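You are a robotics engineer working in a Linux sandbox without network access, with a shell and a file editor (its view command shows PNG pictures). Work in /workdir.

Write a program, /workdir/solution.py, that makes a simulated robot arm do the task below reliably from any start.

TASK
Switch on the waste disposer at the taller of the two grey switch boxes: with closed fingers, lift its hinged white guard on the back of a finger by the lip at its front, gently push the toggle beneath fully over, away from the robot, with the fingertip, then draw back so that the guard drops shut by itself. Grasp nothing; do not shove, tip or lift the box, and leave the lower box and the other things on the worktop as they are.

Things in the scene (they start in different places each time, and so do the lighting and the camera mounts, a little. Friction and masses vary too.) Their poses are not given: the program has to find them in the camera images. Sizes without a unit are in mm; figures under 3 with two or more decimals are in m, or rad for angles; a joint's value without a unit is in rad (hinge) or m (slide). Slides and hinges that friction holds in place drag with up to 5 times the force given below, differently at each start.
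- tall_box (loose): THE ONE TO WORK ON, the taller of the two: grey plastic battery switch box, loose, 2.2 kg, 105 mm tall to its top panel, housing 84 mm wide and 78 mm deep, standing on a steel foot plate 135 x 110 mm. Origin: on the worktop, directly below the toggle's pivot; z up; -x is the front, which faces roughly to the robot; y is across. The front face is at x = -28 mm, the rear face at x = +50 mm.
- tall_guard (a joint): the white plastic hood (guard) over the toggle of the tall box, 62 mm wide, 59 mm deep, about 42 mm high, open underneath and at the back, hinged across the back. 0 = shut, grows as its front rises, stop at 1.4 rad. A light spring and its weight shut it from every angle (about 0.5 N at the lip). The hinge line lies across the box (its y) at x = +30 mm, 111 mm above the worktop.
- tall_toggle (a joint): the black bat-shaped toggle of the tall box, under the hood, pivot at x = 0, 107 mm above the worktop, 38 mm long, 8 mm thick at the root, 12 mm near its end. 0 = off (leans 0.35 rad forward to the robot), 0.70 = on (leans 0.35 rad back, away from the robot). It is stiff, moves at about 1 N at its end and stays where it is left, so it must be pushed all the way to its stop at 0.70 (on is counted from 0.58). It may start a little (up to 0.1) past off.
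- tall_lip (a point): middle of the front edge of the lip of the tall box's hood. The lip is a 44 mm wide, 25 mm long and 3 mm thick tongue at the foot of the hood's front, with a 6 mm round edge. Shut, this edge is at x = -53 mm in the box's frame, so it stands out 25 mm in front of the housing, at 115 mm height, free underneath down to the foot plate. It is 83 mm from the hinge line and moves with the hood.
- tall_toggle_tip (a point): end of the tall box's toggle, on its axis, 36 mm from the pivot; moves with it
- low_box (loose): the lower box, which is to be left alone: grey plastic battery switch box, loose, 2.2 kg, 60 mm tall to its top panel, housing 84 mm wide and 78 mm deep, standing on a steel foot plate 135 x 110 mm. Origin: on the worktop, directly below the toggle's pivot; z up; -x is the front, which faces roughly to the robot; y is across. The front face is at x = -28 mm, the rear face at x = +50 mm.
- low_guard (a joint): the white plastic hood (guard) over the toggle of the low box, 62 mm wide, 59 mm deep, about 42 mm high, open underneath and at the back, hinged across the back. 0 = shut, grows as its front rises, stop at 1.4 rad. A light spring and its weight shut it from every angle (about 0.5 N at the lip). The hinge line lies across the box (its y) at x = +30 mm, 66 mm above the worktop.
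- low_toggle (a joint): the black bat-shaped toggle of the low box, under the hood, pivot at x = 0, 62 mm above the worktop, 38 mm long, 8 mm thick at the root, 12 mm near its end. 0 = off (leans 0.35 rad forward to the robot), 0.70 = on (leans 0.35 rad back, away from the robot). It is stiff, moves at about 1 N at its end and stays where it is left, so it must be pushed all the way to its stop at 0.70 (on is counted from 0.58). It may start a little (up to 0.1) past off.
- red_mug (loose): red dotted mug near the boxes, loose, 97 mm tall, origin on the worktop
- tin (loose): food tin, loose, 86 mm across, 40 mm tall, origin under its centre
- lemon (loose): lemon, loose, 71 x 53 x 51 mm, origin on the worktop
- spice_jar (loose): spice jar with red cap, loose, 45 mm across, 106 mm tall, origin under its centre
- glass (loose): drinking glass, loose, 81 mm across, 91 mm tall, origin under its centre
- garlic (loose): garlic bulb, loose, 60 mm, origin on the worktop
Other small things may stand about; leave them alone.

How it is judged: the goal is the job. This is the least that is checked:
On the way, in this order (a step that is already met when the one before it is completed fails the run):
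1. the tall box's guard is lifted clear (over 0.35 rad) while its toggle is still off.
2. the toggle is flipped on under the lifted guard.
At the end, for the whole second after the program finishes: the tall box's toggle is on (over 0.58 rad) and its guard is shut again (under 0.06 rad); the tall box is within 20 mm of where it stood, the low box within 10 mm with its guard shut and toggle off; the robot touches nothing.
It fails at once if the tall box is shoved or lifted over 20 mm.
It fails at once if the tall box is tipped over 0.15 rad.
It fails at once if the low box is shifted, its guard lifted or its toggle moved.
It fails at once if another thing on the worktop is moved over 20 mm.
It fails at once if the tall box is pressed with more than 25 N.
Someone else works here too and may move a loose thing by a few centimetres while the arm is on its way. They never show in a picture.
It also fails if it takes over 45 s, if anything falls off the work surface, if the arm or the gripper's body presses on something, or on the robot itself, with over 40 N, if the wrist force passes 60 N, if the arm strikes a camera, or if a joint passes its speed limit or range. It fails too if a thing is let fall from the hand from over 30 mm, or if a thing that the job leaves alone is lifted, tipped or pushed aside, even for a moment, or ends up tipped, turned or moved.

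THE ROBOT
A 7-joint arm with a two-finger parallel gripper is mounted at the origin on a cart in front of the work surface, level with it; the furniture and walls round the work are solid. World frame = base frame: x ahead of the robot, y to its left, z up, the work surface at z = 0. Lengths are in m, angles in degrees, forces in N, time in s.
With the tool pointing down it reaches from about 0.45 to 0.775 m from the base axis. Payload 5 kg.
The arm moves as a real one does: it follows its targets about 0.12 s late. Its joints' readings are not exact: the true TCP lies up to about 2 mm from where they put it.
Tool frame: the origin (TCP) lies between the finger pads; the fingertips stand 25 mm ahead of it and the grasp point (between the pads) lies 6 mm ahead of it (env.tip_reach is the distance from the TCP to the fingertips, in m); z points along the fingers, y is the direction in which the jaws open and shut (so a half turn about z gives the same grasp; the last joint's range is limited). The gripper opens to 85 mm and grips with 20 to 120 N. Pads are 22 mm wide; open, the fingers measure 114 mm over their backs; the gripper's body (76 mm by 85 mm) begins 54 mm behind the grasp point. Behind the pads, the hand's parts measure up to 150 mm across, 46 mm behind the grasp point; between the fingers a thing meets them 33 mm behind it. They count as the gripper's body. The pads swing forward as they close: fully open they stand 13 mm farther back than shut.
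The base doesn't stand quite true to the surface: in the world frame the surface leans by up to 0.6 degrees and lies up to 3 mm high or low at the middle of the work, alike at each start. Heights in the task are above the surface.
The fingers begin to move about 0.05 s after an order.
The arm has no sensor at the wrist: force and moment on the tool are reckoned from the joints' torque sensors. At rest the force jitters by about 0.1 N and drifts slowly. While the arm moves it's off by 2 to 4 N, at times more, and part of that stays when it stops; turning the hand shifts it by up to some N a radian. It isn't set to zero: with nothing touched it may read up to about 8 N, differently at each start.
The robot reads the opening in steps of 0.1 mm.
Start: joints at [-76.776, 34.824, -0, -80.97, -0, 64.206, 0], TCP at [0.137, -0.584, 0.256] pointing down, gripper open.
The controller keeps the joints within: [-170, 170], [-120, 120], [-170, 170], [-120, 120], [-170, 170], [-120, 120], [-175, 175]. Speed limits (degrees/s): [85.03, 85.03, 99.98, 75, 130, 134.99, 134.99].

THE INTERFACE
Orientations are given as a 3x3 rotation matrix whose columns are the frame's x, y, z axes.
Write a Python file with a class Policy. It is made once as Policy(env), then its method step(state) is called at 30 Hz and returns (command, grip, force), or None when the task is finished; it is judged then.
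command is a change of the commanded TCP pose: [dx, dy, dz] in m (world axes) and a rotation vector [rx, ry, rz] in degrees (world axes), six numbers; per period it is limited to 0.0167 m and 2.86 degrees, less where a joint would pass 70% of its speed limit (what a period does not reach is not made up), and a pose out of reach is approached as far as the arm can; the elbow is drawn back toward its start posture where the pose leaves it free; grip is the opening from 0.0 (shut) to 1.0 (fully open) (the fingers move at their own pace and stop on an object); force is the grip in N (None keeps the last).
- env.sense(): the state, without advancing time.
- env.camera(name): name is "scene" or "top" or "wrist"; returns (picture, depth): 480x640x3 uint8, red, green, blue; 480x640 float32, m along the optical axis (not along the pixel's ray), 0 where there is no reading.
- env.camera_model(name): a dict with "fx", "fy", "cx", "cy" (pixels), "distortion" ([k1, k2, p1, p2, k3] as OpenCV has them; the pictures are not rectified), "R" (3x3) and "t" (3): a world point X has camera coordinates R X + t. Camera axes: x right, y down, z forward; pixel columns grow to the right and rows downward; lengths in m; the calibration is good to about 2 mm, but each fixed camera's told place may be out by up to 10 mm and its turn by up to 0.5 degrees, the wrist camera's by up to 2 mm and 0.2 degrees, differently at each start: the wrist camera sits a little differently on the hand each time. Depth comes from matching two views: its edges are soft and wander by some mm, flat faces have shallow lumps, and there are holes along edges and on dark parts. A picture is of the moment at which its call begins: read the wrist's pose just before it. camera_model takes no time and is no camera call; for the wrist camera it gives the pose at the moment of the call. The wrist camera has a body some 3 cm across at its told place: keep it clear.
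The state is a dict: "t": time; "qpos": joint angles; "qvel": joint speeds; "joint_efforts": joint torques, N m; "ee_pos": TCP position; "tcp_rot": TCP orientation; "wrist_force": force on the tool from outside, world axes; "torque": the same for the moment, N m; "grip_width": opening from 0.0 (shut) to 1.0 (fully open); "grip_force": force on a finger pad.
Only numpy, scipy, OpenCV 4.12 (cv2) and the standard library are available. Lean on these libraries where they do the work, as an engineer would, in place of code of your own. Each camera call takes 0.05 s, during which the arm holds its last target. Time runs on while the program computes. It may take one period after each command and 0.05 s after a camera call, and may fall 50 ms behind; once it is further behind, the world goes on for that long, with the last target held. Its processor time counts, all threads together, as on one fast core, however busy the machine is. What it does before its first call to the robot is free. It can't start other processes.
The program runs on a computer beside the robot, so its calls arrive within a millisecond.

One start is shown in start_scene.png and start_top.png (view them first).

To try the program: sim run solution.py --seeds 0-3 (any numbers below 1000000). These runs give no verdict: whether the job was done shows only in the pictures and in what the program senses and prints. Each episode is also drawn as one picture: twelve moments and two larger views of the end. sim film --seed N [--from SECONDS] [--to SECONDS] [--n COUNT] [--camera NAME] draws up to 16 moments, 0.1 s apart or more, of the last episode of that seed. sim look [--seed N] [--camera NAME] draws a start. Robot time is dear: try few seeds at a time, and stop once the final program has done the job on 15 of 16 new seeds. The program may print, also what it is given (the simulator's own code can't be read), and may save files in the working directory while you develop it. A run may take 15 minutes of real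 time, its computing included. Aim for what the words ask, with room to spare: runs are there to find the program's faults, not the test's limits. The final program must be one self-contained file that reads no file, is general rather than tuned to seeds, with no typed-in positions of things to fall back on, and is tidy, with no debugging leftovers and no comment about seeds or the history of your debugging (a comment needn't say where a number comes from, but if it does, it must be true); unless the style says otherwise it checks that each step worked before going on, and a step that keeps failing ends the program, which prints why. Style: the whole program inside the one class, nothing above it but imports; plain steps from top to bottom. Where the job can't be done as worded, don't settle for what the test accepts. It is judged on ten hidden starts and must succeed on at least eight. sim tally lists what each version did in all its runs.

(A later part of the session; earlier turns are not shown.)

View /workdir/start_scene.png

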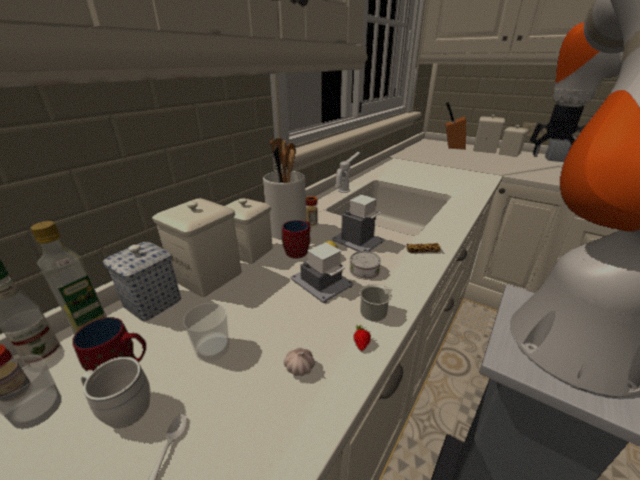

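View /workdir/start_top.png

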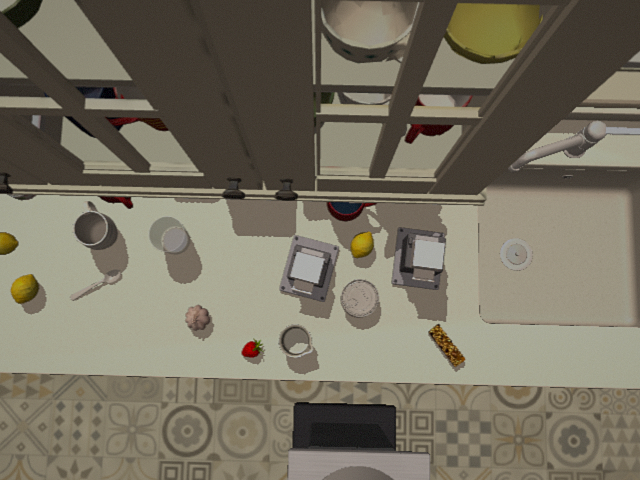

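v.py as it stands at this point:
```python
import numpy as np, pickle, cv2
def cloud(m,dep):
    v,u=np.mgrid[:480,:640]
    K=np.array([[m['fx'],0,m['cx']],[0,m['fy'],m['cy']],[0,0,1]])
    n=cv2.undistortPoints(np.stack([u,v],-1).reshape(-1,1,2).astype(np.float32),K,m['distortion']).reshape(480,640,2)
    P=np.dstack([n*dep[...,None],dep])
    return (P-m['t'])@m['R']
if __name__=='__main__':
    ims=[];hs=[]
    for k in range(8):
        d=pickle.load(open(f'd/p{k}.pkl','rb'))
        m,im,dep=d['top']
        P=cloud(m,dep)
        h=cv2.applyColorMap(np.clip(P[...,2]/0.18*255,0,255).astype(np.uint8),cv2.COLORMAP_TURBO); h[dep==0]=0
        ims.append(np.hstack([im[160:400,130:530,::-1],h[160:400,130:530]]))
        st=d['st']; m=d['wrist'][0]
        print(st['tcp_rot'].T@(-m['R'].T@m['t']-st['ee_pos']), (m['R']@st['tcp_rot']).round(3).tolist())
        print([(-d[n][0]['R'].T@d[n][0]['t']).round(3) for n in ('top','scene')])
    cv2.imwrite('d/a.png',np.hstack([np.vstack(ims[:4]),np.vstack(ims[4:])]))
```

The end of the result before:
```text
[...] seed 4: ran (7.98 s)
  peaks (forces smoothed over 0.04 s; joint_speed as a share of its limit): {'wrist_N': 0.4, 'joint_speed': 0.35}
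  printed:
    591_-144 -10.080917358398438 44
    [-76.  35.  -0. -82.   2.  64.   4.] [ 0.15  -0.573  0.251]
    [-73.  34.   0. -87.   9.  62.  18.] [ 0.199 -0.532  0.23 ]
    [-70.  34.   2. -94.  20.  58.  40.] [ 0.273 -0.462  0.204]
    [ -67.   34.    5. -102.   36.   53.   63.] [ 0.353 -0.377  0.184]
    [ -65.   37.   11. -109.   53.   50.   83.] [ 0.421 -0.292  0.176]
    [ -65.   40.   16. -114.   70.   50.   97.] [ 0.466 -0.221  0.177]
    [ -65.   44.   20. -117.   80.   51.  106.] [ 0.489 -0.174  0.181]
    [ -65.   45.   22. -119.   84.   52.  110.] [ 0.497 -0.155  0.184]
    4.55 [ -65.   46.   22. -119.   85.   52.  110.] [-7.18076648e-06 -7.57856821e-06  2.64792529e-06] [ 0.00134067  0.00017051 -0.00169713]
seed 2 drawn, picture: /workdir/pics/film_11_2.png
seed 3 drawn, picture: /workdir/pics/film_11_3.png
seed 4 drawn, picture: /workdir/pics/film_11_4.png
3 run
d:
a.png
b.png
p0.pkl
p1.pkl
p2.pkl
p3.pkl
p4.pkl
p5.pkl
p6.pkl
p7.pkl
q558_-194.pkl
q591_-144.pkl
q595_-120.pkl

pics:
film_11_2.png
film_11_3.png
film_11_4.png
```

```bash
cd /workdir; cat > v3.py <<'E'
from v import *
import glob
rows=[]
for f in sorted(glob.glob('d/q*.pkl'))[:2]:
    log,pics,box=pickle.load(open(f,'rb'))
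    w=[p for p in pics if p[0]=='wrist']
    dd=w[0][3]; h=cv2.applyColorMap(np.clip(dd/0.4*255,0,255).astype(np.uint8),cv2.COLORMAP_TURBO); h[dd==0]=0
    dd=w[1][3]; h2=cv2.applyColorMap(np.clip(dd/0.4*255,0,255).astype(np.uint8),cv2.COLORMAP_TURBO); h2[dd==0]=0
    print(dd[dd>0].min())
    rows.append(np.hstack([np.rot90(a) for a in (w[0][2][...,::-1],h,w[1][2][...,::-1],h2)]))
cv2.imwrite('d/a.png',np.vstack(rows))
E
python3 v3.py
```

View /workdir/d/a.png

View /workdir/pics/film_11_4.png

```text
0.05529972
0.055330202
```

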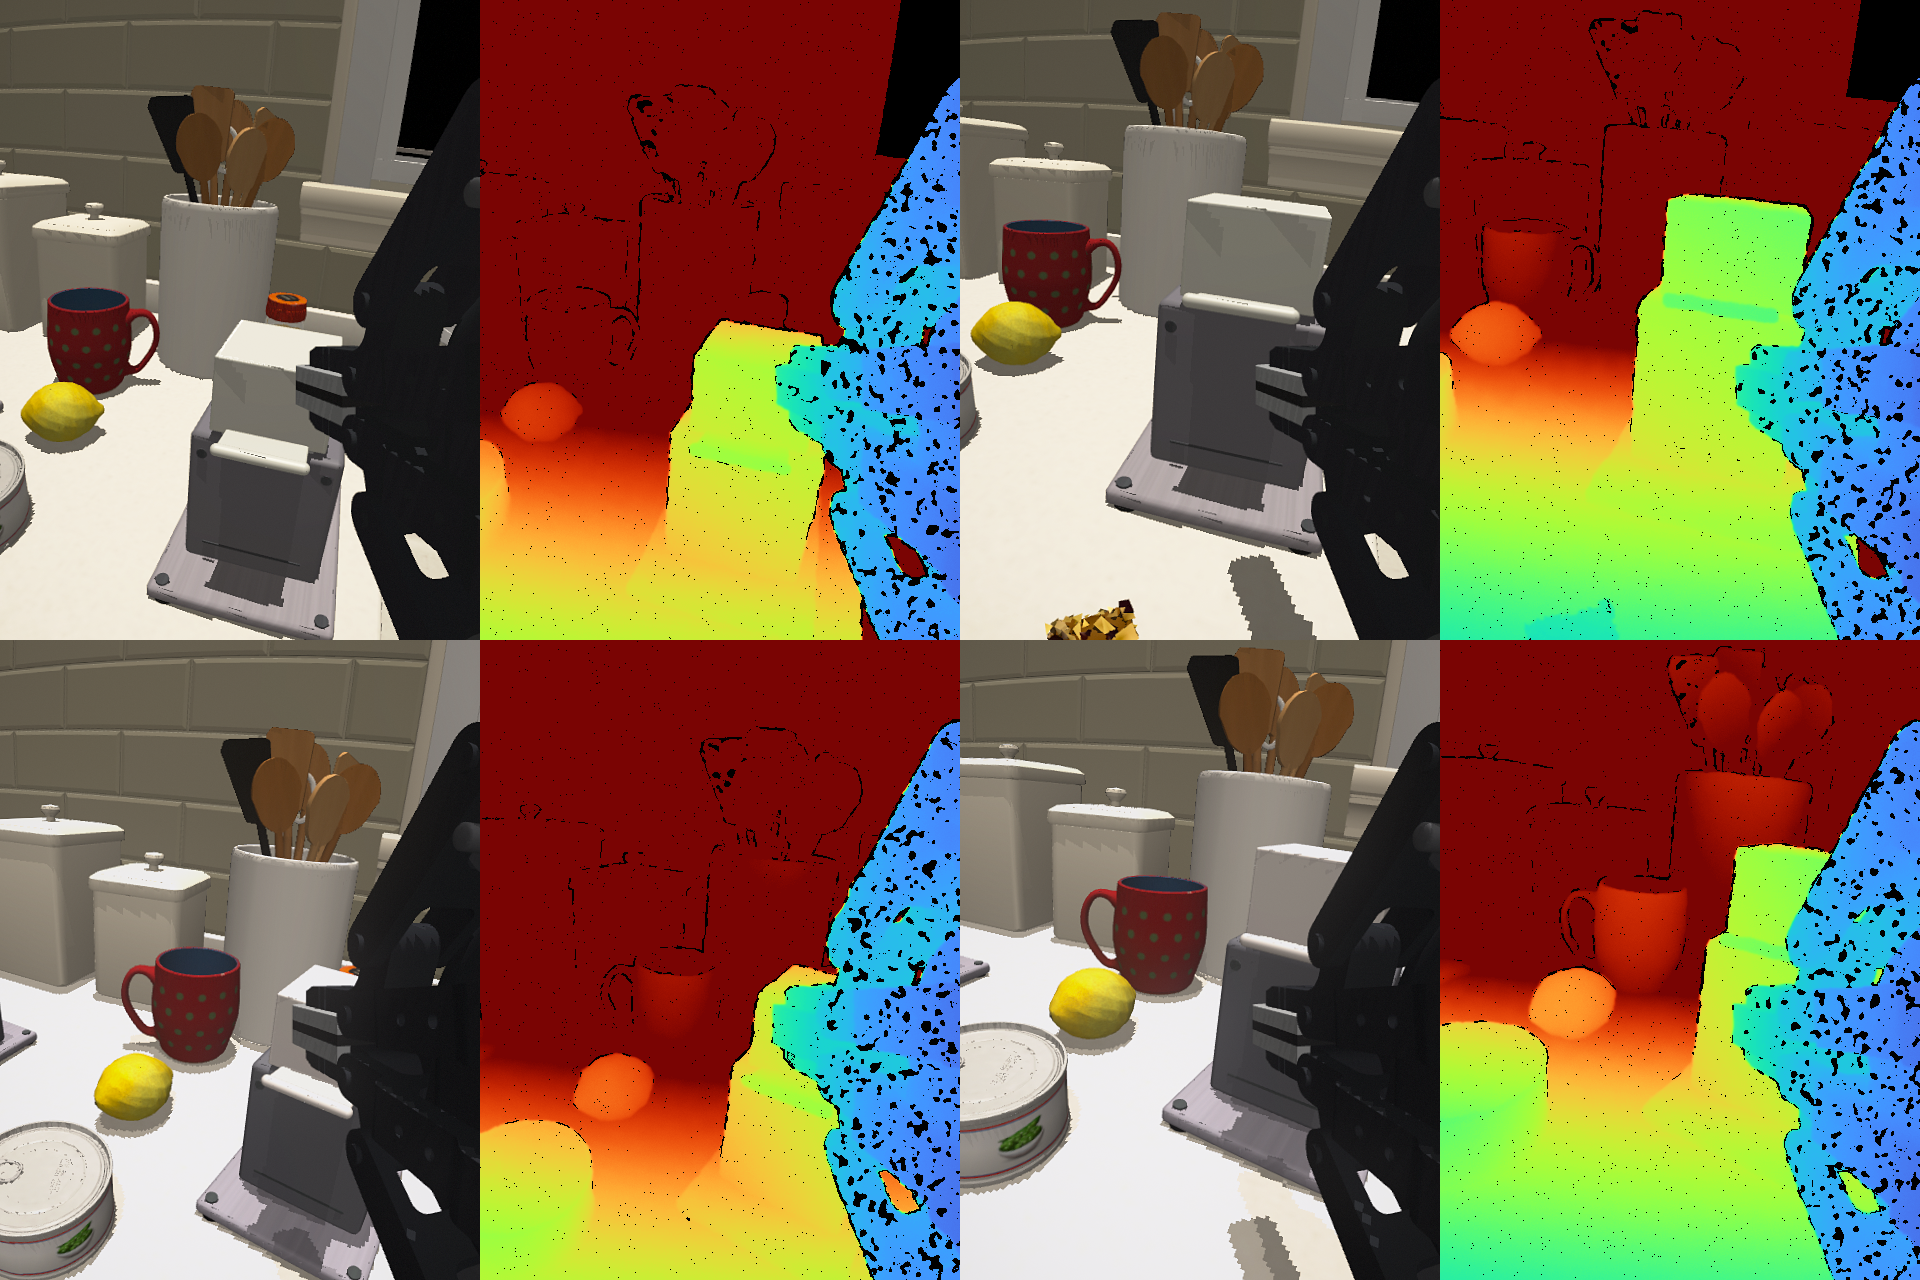

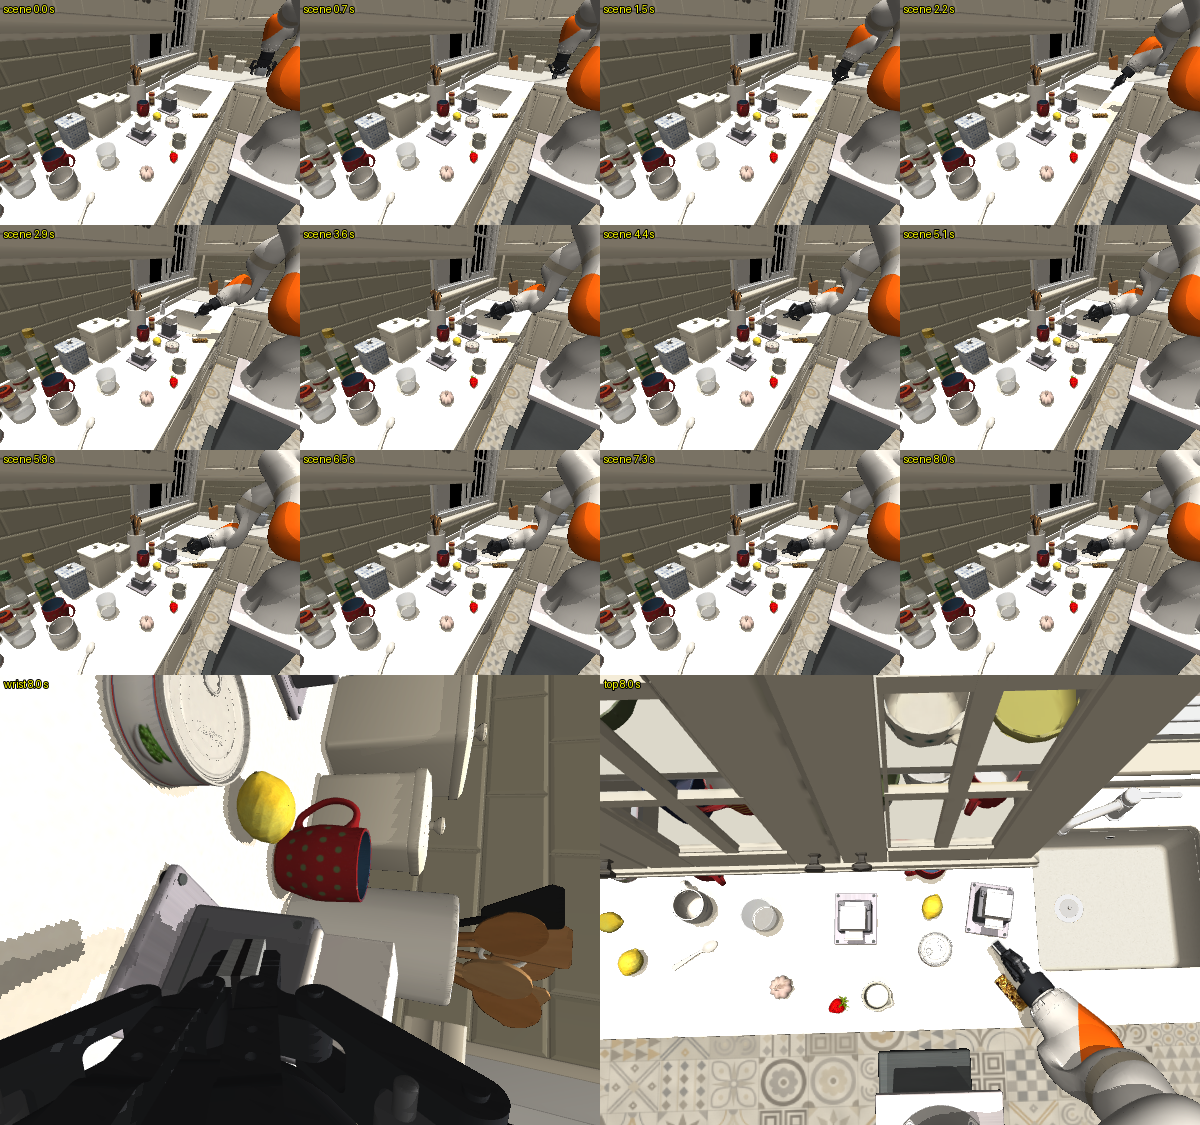

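```bash
cd /workdir; cat > v4.py <<'E'
from v import *
import glob
from scipy.optimize import least_squares
from scipy.spatial.transform import Rotation as Rot
def plot(pts,xr,yr,cols=None,sc=4):
    W,H=int((xr[1]-xr[0])*sc),int((yr[1]-yr[0])*sc); im=np.full((H,W,3),255,np.uint8)
    for x in range(xr[0],xr[1],10):
        cv2.line(im,(int((x-xr[0])*sc),0),(int((x-xr[0])*sc),H),(220,220,220)); cv2.putText(im,str(x),(int((x-xr[0])*sc),H-3),0,.33,(0,0,0))
    for y in range(yr[0],yr[1],10):
        cv2.line(im,(0,int((yr[1]-y)*sc)),(W,int((yr[1]-y)*sc)),(220,220,220)); cv2.putText(im,str(y),(0,int((yr[1]-y)*sc)),0,.33,(0,0,0))
    u=((pts[:,0]-xr[0])*sc).astype(int);v=((yr[1]-pts[:,1])*sc).astype(int);k=(u>=0)&(u<W)&(v>=0)&(v<H)
    im[v[k],u[k]]=(200,0,0) if cols is None else cols[k]
    return im
B=np.array([[[-28,-42,10],[50,42,105]],[[-29,-31,109],[30,31,151]],[[-53,-22,113.5],[-28,22,116.5]]])/1000
def sdf(q):
    d=abs(q[:,None]-B.mean(1))-(B[:,1]-B[:,0])/2
    return (np.linalg.norm(np.maximum(d,0),axis=2)+np.minimum(d.max(2),0)).min(1)
loc=lambda P,x:Rot.from_euler('z',-x[3]).apply(P-x[:3])
if __name__=='__main__':
  rows=[];G=[]
  for f in sorted(glob.glob('d/q*.pkl')):
    log,pics,box=pickle.load(open(f,'rb'))
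    Q=[]
    for n,m,im,dep,st in pics:
        if n!='wrist': continue
        P=cloud(m,dep)[dep>0]
        T=(P-st['ee_pos'])@st['tcp_rot']; g=(T[:,2]<.028)&(abs(T[:,0])<.04)&(abs(T[:,1])<.075)
        P=P[~g]
        x=np.r_[box[0],0,box[1]]
        for gate in (.02,.008,.004):
            q=loc(P[::5],x); S=P[::5][(abs(sdf(q))<gate)&(q[:,2]>.03)]
            r=least_squares(lambda x:sdf(loc(S,x)),x,loss='soft_l1',f_scale=.001); x=r.x
        print(f,(x[:3]*1000).round(1),np.degrees(x[3]).round(2),len(S),r.fun.std())
        Q.append(loc(P,x)*1000)
    G.append(T[g]*1000)
    Q=np.vstack(Q); Q=Q[(abs(Q[:,:2])<80).all(1)]
    rows.append(np.hstack([plot(Q[:,[0,2]],(-80,70),(0,160)),plot(Q[:,[1,2]],(-60,60),(0,160)),plot(Q[Q[:,2]>108][:,[0,1]],(-70,50),(-80,80)),plot(G[-1][:,[2,1]],(-90,30),(-80,80))]))
  cv2.imwrite('d/a.png',np.vstack(rows[::2]))
E
python3 v4.py
```

View /workdir/d/a.png

```text
d/q558_-194.pkl [ 556.7 -189.1    2.8] 2.39 5318 0.001007981634651961
d/q558_-194.pkl [ 557.  -187.9    2.4] 3.16 6478 0.001048849044634439
d/q591_-144.pkl [ 600.3 -147.2    0.8] -10.43 2909 0.0008927467752321857
d/q591_-144.pkl [ 601.3 -146.4    1. ] -8.92 2905 0.0009688624332165295
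d/q595_-120.pkl [ 587.3 -126.     1.9] 3.33 4366 0.0009665331969620313
d/q595_-120.pkl [ 587.6 -125.1    1.8] 4.26 4584 0.0010653488489475809
```

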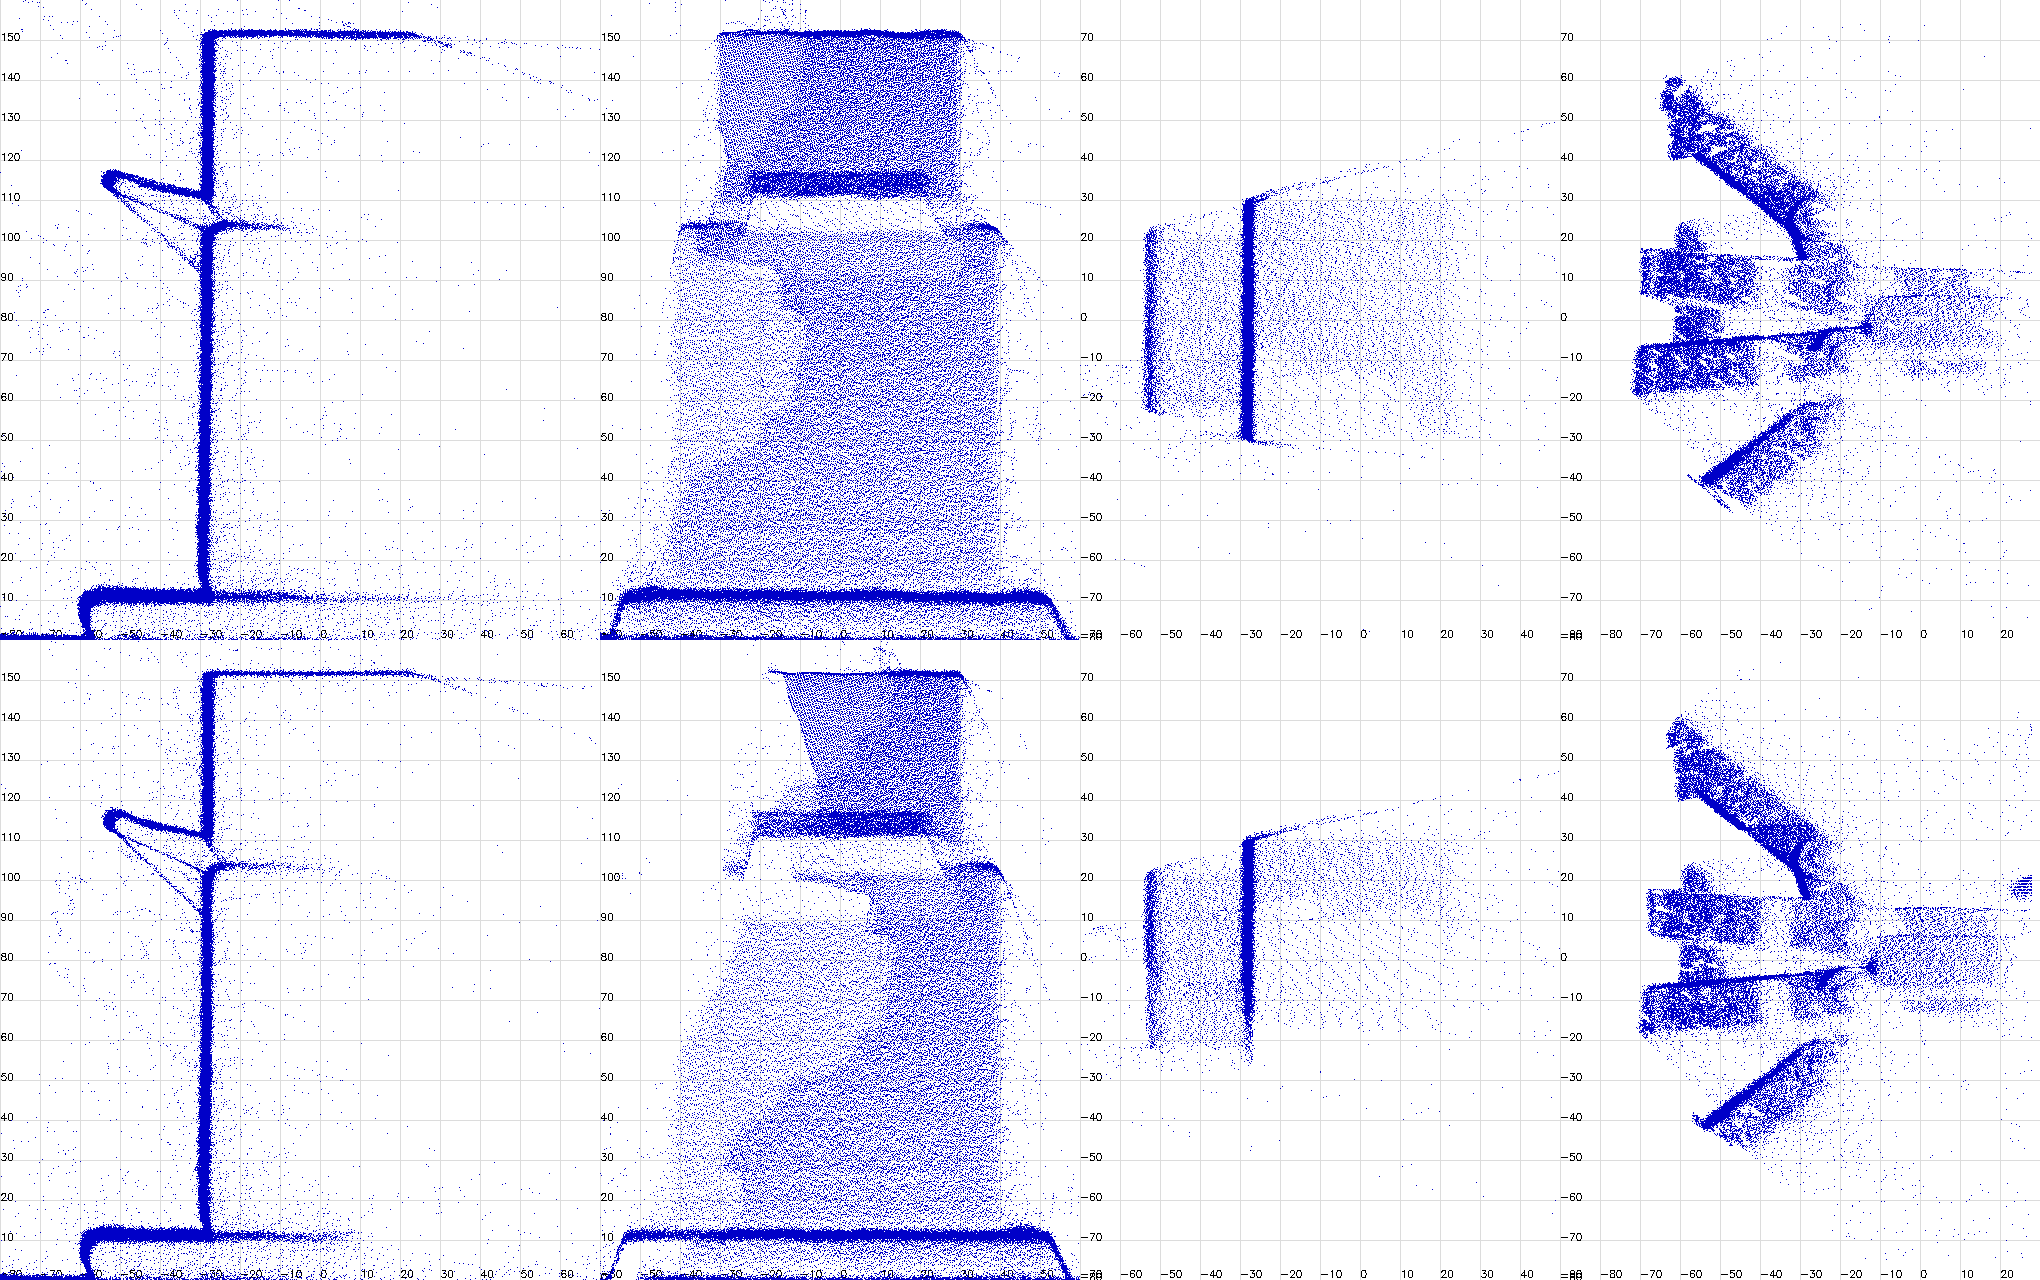

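```bash
cd /workdir; cat > qs.py <<'E'
import numpy as np
def hand(hull):
    segs=[([(0,0),(0,7),(37,7)],11)]
    segs+=[([(10,7),(10,14),(48,32),(58,32)],13)] if hull else [([(10,7),(10,14),(40,14)],9),([(40,14),(45,20),(45,28),(52,33)],14)]
    segs+=[([(45,20),(46,28),(85,62),(95,62)],17)]
    P=[]
    for pl,w in segs:
        for a,b in zip(pl,pl[1:]):
            for s,h in np.linspace(a,b,int(np.hypot(a[0]-b[0],a[1]-b[1]))+2):
                for x in np.linspace(-w,w,9): P+=[(s,h,x),(s,-h,x)]
    return np.array(P)
def world(H,tip,phi,th):
    z=np.array([np.cos(phi)*np.cos(th),np.sin(phi)*np.cos(th),-np.sin(th)]); x=np.array([-np.sin(phi),np.cos(phi),0]); y=np.cross(z,x)
    return tip-H[:,:1]*z+H[:,1:2]*y+H[:,2:]*x
def angle(P,H):
    for a in np.arange(1.5,-.01,-.01):
        dx,dz=P[:,0]-30,P[:,2]-111; x=30+dx*np.cos(a)-dz*np.sin(a); z=111+dx*np.sin(a)+dz*np.cos(a); y=abs(P[:,1])
        box=(x>-29)&(x<30)&(y<31)&(z>108)&(z<152)
        for n,c in (('lip',((x>-54)&(x<-28)&(y<22)&(abs(z-(109.5+(-28-x)*.22))<1.6))|((np.hypot(x+52,z-115)<3)&(y<23))),('front',box&(x<-26)),('side',box&(y>28)),('top',box&(z>149))):
            if c.any(): return '%.2f %s s%d'%(a,n,H[c][0,0])
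    return '0'
for hull in (0,1):
  H=hand(hull)
  for phi in (25,40,55):
    print('hull',hull,'phi',phi)
    way=np.array([[-70,0,84,30],[-43,0,84,30],[-43,0,110,25],[-32,-3,136,18],[-19,-6,134,18],[4,-6,134,18]],float)
    out=[]
    for a,b in zip(way,way[1:]):
        for w in np.linspace(a,b,4)[1:]:
            P=world(H,w[:3],np.radians(phi),np.radians(w[3]))
            cl=np.linalg.norm(np.maximum(abs(P-[11,0,52.5])-[39,42,52.5],0),axis=1).min()
            out.append(angle(P,H)+' c%d'%cl)
    print('  '+' | '.join(out))
E
python3 qs.py
```

```text
hull 0 phi 25
  0 c25 | 0 c16 | 0 c7 | 0.05 lip s23 c7 | 0.14 lip s21 c7 | 0.23 lip s19 c11 | 0.33 lip s10 c11 | 0.45 lip s10 c16 | 0.57 lip s10 c24 | 0.61 lip s10 c21 | 0.65 lip s10 c19 | 0.69 lip s10 c18 | 0.80 front s10 c18 | 0.86 front s13 c18 | 0.91 front s21 c18
hull 0 phi 40
  0 c23 | 0 c14 | -0.00 lip s33 c5 | 0.08 lip s29 c5 | 0.17 lip s27 c6 | 0.25 lip s22 c9 | 0.36 lip s24 c9 | 0.48 lip s10 c15 | 0.59 lip s10 c22 | 0.63 lip s10 c20 | 0.68 lip s10 c19 | 0.73 lip s10 c18 | 0.83 front s10 c18 | 0.89 front s17 c18 | 0.94 front s23 c16
hull 0 phi 55
  0 c21 | 0 c12 | 0.02 lip s36 c3 | 0.10 lip s32 c4 | 0.19 lip s30 c4 | 0.29 lip s30 c7 | 0.38 lip s26 c8 | 0.50 lip s10 c15 | 0.62 lip s10 c21 | 0.66 lip s10 c20 | 0.71 lip s10 c19 | 0.77 lip s10 c18 | 0.85 front s13 c18 | 0.92 front s22 c18 | 1.02 side s26 c16
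hull 1 phi 25
  0 c25 | 0 c16 | 0.12 lip s32 c7 | 0.19 lip s31 c7 | 0.25 lip s26 c7 | 0.31 lip s22 c11 | 0.41 lip s21 c11 | 0.50 lip s18 c16 | 0.60 lip s17 c23 | 0.63 lip s20 c21 | 0.67 lip s10 c19 | 0.72 lip s10 c18 | 0.82 lip s11 c17 | 0.92 front s15 c16 | 1.01 front s19 c15
hull 1 phi 40
  0 c23 | 0.06 lip s28 c14 | 0.19 lip s39 c5 | 0.26 lip s36 c5 | 0.32 lip s33 c6 | 0.37 lip s27 c9 | 0.46 lip s25 c9 | 0.55 lip s23 c15 | 0.64 lip s20 c21 | 0.66 lip s10 c20 | 0.71 lip s10 c18 | 0.77 lip s10 c17 | 0.87 lip s14 c16 | 0.97 front s17 c15 | 1.08 front s22 c14
hull 1 phi 55
  0 c21 | 0.16 lip s37 c12 | 0.23 lip s43 c3 | 0.28 lip s38 c4 | 0.36 lip s36 c4 | 0.42 lip s32 c7 | 0.50 lip s29 c8 | 0.59 lip s27 c13 | 0.68 lip s19 c20 | 0.72 lip s18 c18 | 0.76 lip s10 c17 | 0.81 lip s11 c15 | 0.93 front s15 c15 | 1.04 front s20 c14 | 1.16 front s25 c14
```

```bash
cd /workdir; cat > solution.py <<'E'
import cv2
import numpy as np
from scipy import ndimage
from scipy.interpolate import PchipInterpolator
from scipy.optimize import least_squares
from scipy.spatial.transform import Rotation, Slerp


class Policy:
    """Switches on the guarded toggle of the taller switch box."""

    PERIOD = 1 / 30

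    # The tall box, in its own frame (m, rad). Blocks are (low corner, high corner).
    HOUSING = ((-0.028, -0.042, 0.0), (0.050, 0.042, 0.105))
    HOOD = ((-0.028, -0.031, 0.108), (0.030, 0.031, 0.152))
    LIP = ((-0.055, -0.022, 0.111), (-0.028, 0.022, 0.116))
    HINGE = np.array([0.030, 0.0, 0.111])
    PIVOT = np.array([0.0, 0.0, 0.107])
    KNOB_ARM, KNOB_RADIUS = 0.032, 0.006
    TOGGLE_UPRIGHT, TOGGLE_STOP = 0.35, 0.70

    # The arm (m).
    SHOULDER = np.array([0.0, 0.0, 0.36])
    WRIST_TO_TIP = 0.30
    WRIST_NEAREST = 0.425
    SWING_RADIUS = 0.45

    def __init__(self, env):
        self.env = env
        self.state = env.sense()
        self.tip, self.rot = self.measured_pose()
        self.box = None
        self.skew = None
        self.steps = self.job()

    def step(self, state):
        self.state = state
        try:
            tip, rot = next(self.steps)
        except StopIteration:
            return None
        except RuntimeError as why:
            print("Stopped:", why)
            return None
        reach = [0, 0, self.env.tip_reach]
        shift = (tip - rot.apply(reach)) - (self.tip - self.rot.apply(reach))
        turn = (rot * self.rot.inv()).as_rotvec(degrees=True)
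        self.tip, self.rot = tip, rot
        return np.r_[shift, turn], 0.0, 20.0

    def job(self):
        self.box = self.find_hood(self.cloud("top"))
        self.choose_skew()
        print(self.box, np.degrees(self.skew))
        yield from self.swing(self.station("look"))
        cloud = self.cloud("wrist")
        self.box = self.fit_box(cloud, self.find_hood(cloud))
        self.choose_skew()
        yield from self.move(self.station("look"), 0.1)
        yield from self.move(self.station("ready"), 0.1)
        self.box = self.fit_box(self.cloud("wrist"), self.box)
        yield from self.move(self.station("under"), 0.04)
        self.cloud("wrist")
        yield from self.move(self.station("ajar"), 0.04)
        self.cloud("wrist")
        yield from self.move(self.station("open"), 0.04)
        self.cloud("wrist")
        yield from self.move(self.push_pose(0.0, -0.003), 0.03)
        self.cloud("wrist")
        yield from self.move(self.push_pose(0.45), 0.015)
        self.cloud("wrist")
        a, rot = self.push_pose(0.45)
        b, rot = self.push_pose(0.7, 0.002)
        for p in np.linspace(a, b, 75):
            yield p, rot
        yield from self.hold(0.3)
        self.cloud("wrist")
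        yield from self.move(self.push_pose(0.7, -0.006), 0.03)
        self.cloud("wrist")
        yield from self.move(self.station("open"), 0.04)
        yield from self.move(self.station("ajar"), 0.04)
        yield from self.move(self.station("clear"), 0.04)
        self.fit_box(self.cloud("wrist"), self.box)

    def pose(self, tip, pitch):
        """World pose for a fingertip place in the box's frame and a downward pitch."""
        heading, pitch = self.box[3] + self.skew, np.radians(pitch)
        z = np.r_[np.cos(pitch) * np.array([np.cos(heading), np.sin(heading)]), -np.sin(pitch)]
        x = np.sign(self.skew) * np.array([np.sin(heading), -np.cos(heading), 0])
        place = self.box[:3] + Rotation.from_euler("z", self.box[3]).apply(tip)
        return place, Rotation.from_matrix(np.c_[x, np.cross(z, x), z])

    def station(self, name):
        side = np.sign(self.skew)
        lip = -0.038 - 0.011 * abs(np.sin(self.skew))
        x, y, z, pitch = {
            "look": (-0.085, -0.025, 0.200, 30),
            "ready": (-0.085, -0.025, 0.086, 30),
            "under": (lip, 0.0, 0.082, 30),
            "ajar": (lip, 0.0, 0.110, 25),
            "open": (-0.034, -0.004, 0.136, 18),
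            "clear": (-0.085, -0.025, 0.110, 25),
        }[name]
        return self.pose([x, side * y, z], pitch)

    def push_pose(self, angle, beyond=0.0):
        lean = angle - self.TOGGLE_UPRIGHT
        knob = [self.KNOB_ARM * np.sin(lean) + beyond, 0, 0.133]
        place, rot = self.pose(knob, 18)
        return place - rot.apply([0.003, 0, self.KNOB_RADIUS]), rot

    def wrist(self, pose):
        return pose[0] - pose[1].apply([0, 0, self.WRIST_TO_TIP])

    def choose_skew(self):
        for degrees in range(35, 71):
            self.skew = -np.sign(self.box[1]) * np.radians(degrees)
            wrists = [self.wrist(self.station(n)) for n in ("look", "ready", "open", "clear")]
            if np.linalg.norm(wrists - self.SHOULDER, axis=1).min() > self.WRIST_NEAREST:
                return
        raise RuntimeError("the box's front is out of the arm's reach")

    def measured_pose(self):
        rot = Rotation.from_matrix(self.state["tcp_rot"])
        return self.state["ee_pos"] + rot.apply([0, 0, self.env.tip_reach]), rot

    def ease(self, seconds):
        count = int(np.ceil(max(seconds, 0.2) / self.PERIOD))
        return (1 - np.cos(np.linspace(0, np.pi, count + 1)[1:])) / 2

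    def hold(self, seconds):
        for _ in range(round(seconds / self.PERIOD)):
            yield self.tip, self.rot

    def swing(self, goal):
        ends = [(self.tip, self.rot), goal]
        wrists = np.array([self.wrist(end) for end in ends])
        bearings = np.arctan2(wrists[:, 1], wrists[:, 0])
        first, last = np.hypot(wrists[:, 0], wrists[:, 1])
        radius = PchipInterpolator([0, 0.4, 0.7, 1], [first, self.SWING_RADIUS, self.SWING_RADIUS, last])
        height = PchipInterpolator([0, 0.7, 1], [self.tip[2], self.tip[2], goal[0][2]])
        hand = Slerp([0, 1], Rotation.from_euler("z", -bearings[:, None]) * Rotation.concatenate([self.rot, goal[1]]))
        for u in self.ease(max(3.5, abs(bearings[1] - bearings[0]) / 0.45)):
            base = Rotation.from_euler("z", np.interp(u, [0, 1], bearings))
            rot = base * hand(u)
            tip = base.apply([radius(u), 0, 0]) + rot.apply([0, 0, self.WRIST_TO_TIP])
            yield np.r_[tip[:2], height(u)], rot
        yield from self.hold(0.5)
        print("swing err", self.measured_pose()[0] - self.tip)
        self.tip, self.rot = self.measured_pose()

    def move(self, goal, speed):
        start, way = self.tip, goal[0] - self.tip
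        hand = Slerp([0, 1], Rotation.concatenate([self.rot, goal[1]]))
        turn = (goal[1] * self.rot.inv()).magnitude()
        for u in self.ease(max(np.linalg.norm(way) / speed, turn / 0.3)):
            yield start + u * way, hand(u)
        yield from self.hold(0.3)

    def cloud(self, name):
        """World points seen by a camera, without those on the hand."""
        model = self.env.camera_model(name)
        _, depth = self.env.camera(name)
        stride = 2 if name == "wrist" else 1
        rows, cols = stride * np.array(np.nonzero(depth[::stride, ::stride]))
        matrix = np.array([[model["fx"], 0, model["cx"]], [0, model["fy"], model["cy"]], [0, 0, 1]])
        rays = cv2.undistortPoints(np.c_[cols, rows].astype(np.float32), matrix, model["distortion"])[:, 0]
        points = (np.c_[rays, np.ones(len(rays))] * depth[rows, cols, None] - model["t"]) @ model["R"]
        tip, rot = self.measured_pose()
        x, y, z = rot.inv().apply(points - tip).T
        return points[~((z < 0.002) & (abs(x) < 0.014 - 0.25 * z) & (abs(y) < 0.014 - 0.7 * z))]

    def find_hood(self, points):
        points = points[(points[:, 0] > 0.35) & (points[:, 0] < 0.75) & (abs(points[:, 1]) < 0.45)]
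        worktop = np.median(points[abs(points[:, 2]) < 0.02, 2])
        level = points[abs(points[:, 2] - worktop - self.HOOD[1][2]) < 0.010, :2]
        cells = ((level - level.min(axis=0)) / 0.004).astype(int)
        grid = np.zeros(cells.max(axis=0) + 1, bool)
        grid[tuple(cells.T)] = True
        labels, count = ndimage.label(ndimage.binary_opening(grid, np.ones((3, 3))))
        for label in range(1, count + 1):
            patch = level[labels[tuple(cells.T)] == label].astype(np.float32)
            centre, size, angle = cv2.minAreaRect(patch)
            print(centre, size, angle, np.sum(labels == label))
            if 0.04 < min(size) and max(size) < 0.08 and np.sum(labels == label) > 120:
                return np.r_[centre, 0.0, np.radians((angle + 45) % 90 - 45)]
        raise RuntimeError("no hood")

    @staticmethod
    def to_box(points, box):
        return Rotation.from_euler("z", -box[3]).apply(points - box[:3])

    @staticmethod
    def distance(points, *blocks):
        """Signed distance from each point to the union of the blocks."""
        low, high = np.array(blocks).transpose(1, 0, 2)
        out = np.maximum(low - points[:, None], points[:, None] - high)
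        return (np.linalg.norm(np.maximum(out, 0), axis=2) + np.minimum(out.max(axis=2), 0)).min(axis=1)

    def fit_box(self, points, box):
        def gaps(box, points):
            return self.distance(self.to_box(points, box), self.HOUSING, self.HOOD, self.LIP)

        points = points[(np.linalg.norm(points[:, :2] - box[:2], axis=1) < 0.09) & (points[:, 2] > 0.06)][::2]
        for gate in (0.015, 0.004):
            near = points[abs(gaps(box, points)) < gate]
            box = least_squares(gaps, box, args=(near,), loss="soft_l1", f_scale=0.001, x_scale=[1, 1, 1, 30]).x
        print("fit", box.round(4), len(points), np.mean(abs(gaps(box, points)) < 0.002))
        return box
E
cat > dbg_tail.py <<'E'


import pickle
class Spy:
    def __init__(s,e,o): s.e=e; s.o=o; s.tip_reach=e.tip_reach
    def sense(s): return s.e.sense()
    def camera_model(s,n): s.m=s.e.camera_model(n); return s.m
    def camera(s,n):
        r=s.e.camera(n); s.o.pics.append((n,s.m,r[0],r[1],s.o.state,None if s.o.box is None else s.o.box.copy())); return r
Base=Policy
class Policy(Base):
    def __init__(s,env):
        s.pics=[]; s.log=[]; Base.__init__(s,Spy(env,s))
    def step(s,st):
        r=Base.step(s,st); s.log.append((st,s.tip.copy()))
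        if r is None:
            f='d/r%d.pkl'%(abs(s.pics[0][1]['t'][0])*1e5%1e4)
            q=np.array([l[0]['qpos'] for l in s.log])
            print(f,'box',s.box.round(3),'skew',np.degrees(s.skew).round(),'max|q|',abs(q).max(0).round())
            pickle.dump((s.log,s.pics,s.box,s.skew),open(f,'wb'))
        return r
E
cat solution.py dbg_tail.py > dbg.py; sim run dbg.py --seeds 4-6
```

```text
seed 4: ran (20.67 s, 0.06 s of it while the program computed)
  peaks (forces smoothed over 0.04 s; joint_speed as a share of its limit): {'wrist_N': 30.84, 'joint_speed': 0.37}
  printed:
    (0.5911715626716614, -0.14323998987674713) (0.0568154901266098, 0.05809002369642258) 81.05498504638672 210
    [ 0.59117156 -0.14323999  0.         -0.15611996] 45.0
    swing err [-1.38524508e-05 -1.72261828e-05 -7.63779176e-06]
    (0.6014431118965149, -0.14292043447494507) (0.06644283980131149, 0.06121125444769859) 80.51177215576172 242
    fit [ 0.6002 -0.144   0.0014 -0.169 ] 3525 0.9523404255319149
    fit [ 0.5998 -0.1439  0.0012 -0.1671] 5955 0.9655751469353484
    fit [ 0.6    -0.1442  0.0015 -0.1663] 5137 0.9684640840957758
    d/r885.pkl box [ 0.6   -0.144  0.001 -0.167] skew 45.0 max|q| [ 77.  63.  40. 118.  79.  64.  71.]
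seed 5: ran (20.65 s)
  peaks (forces smoothed over 0.04 s; joint_speed as a share of its limit): {'wrist_N': 23.49, 'joint_speed': 0.37}
  printed:
    (0.5531684160232544, -0.19218577444553375) (0.06276623159646988, 0.05411769449710846) 82.18617248535156 216
    [ 0.55316842 -0.19218577  0.         -0.13637702] 41.0
    swing err [-1.41970718e-05 -9.29929994e-06 -3.57296586e-06]
    (0.555686354637146, -0.1923723816871643) (0.06400715559720993, 0.05988398566842079) 81.23078155517578 234
    fit [ 0.5554 -0.192   0.002  -0.1291] 3507 0.9441117764471058
    fit [ 0.5553 -0.1921  0.0018 -0.1284] 5658 0.9690703428773418
    fit [ 0.5553 -0.1923  0.0018 -0.1281] 4898 0.9691710902409146
    d/r576.pkl box [ 0.555 -0.192  0.002 -0.128] skew 40.0 max|q| [ 82.  62.  37. 117.  73.  64.  69.]
seed 6: ran (22.12 s)
  peaks (forces smoothed over 0.04 s; joint_speed as a share of its limit): {'wrist_N': 16.86, 'joint_speed': 0.44}
  printed:
    (0.5889889001846313, 0.15771068632602692) (0.06063169986009598, 0.05558345466852188) 84.54730224609375 209
    [ 0.5889889   0.15771069  0.         -0.09516753] -35.0
    swing err [ 3.89928107e-06  7.81871212e-06 -7.03094786e-06]
    (0.5861520767211914, 0.1583285927772522) (0.0654989555478096, 0.05886807292699814) 85.19867706298828 245
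    fit [ 0.5855  0.1589  0.0011 -0.0799] 3319 0.9304007231093703
    fit [ 0.5864  0.1592  0.0014 -0.0806] 5396 0.9616382505559674
    fit [ 0.5862  0.1591  0.0016 -0.0828] 4727 0.9606515760524645
    d/r6982.pkl box [ 0.586  0.159  0.001 -0.081] skew -35.0 max|q| [ 77.  62.  33. 112.  76.  68.  66.]
seed 4 drawn, picture: /workdir/pics/film_14_4.png
seed 5 drawn, picture: /workdir/pics/film_14_5.png
seed 6 drawn, picture: /workdir/pics/film_14_6.png
3 run
```

```bash
cd /workdir; cat > v5.py <<'E'
from v import *
import sys
from scipy.spatial.transform import Rotation as Rot
rows=[];pl=[]
for f in sys.argv[1:]:
    log,pics,box,skew=pickle.load(open(f'd/r{f}.pkl','rb'))
    w=[p for p in pics if p[0]=='wrist']
    rows.append(np.hstack([cv2.resize(np.rot90((255*(p[2][100:,100:580,::-1]/255.)**.6).astype(np.uint8),-1 if skew>0 else 1),None,fx=.7,fy=.7,interpolation=cv2.INTER_AREA) for p in w[-8:-1]]))
    R=Rot.from_euler('z',-box[3])
    t=np.array([l[0]['t'] for l in log]); F=R.apply([l[0]['wrist_force'] for l in log])
    tip=R.apply([l[0]['ee_pos']+l[0]['tcp_rot'][:,2]*.025-box[:3] for l in log])
    im=np.full((400,1800,3),255,np.uint8); X=(t-5)/(t[-1]-5)*1800
    for y in range(-30,20,5): cv2.line(im,(0,150-8*y),(1800,150-8*y),(220,)*3); cv2.putText(im,str(y),(0,150-8*y),0,.4,(0,0,0))
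    for s in range(5,int(t[-1])+1): cv2.putText(im,str(s),(int((s-5)/(t[-1]-5)*1800),395),0,.4,(0,0,0))
    for y,c in ((F[:,0]*8,(0,0,255)),(F[:,1]*8,(0,160,0)),(F[:,2]*8,(255,0,0)),(tip[:,0]*2000,(0,0,0)),((tip[:,2]-.1)*2000,(200,0,200))):
        cv2.polylines(im,[np.c_[X,150-y].astype(np.int32)],False,c)
    pl.append(im)
cv2.imwrite('d/a.png',np.vstack(rows));cv2.imwrite('d/b.png',np.vstack(pl))
E
python3 v5.py 885 576 6982
```

View /workdir/d/a.png

View /workdir/d/b.png

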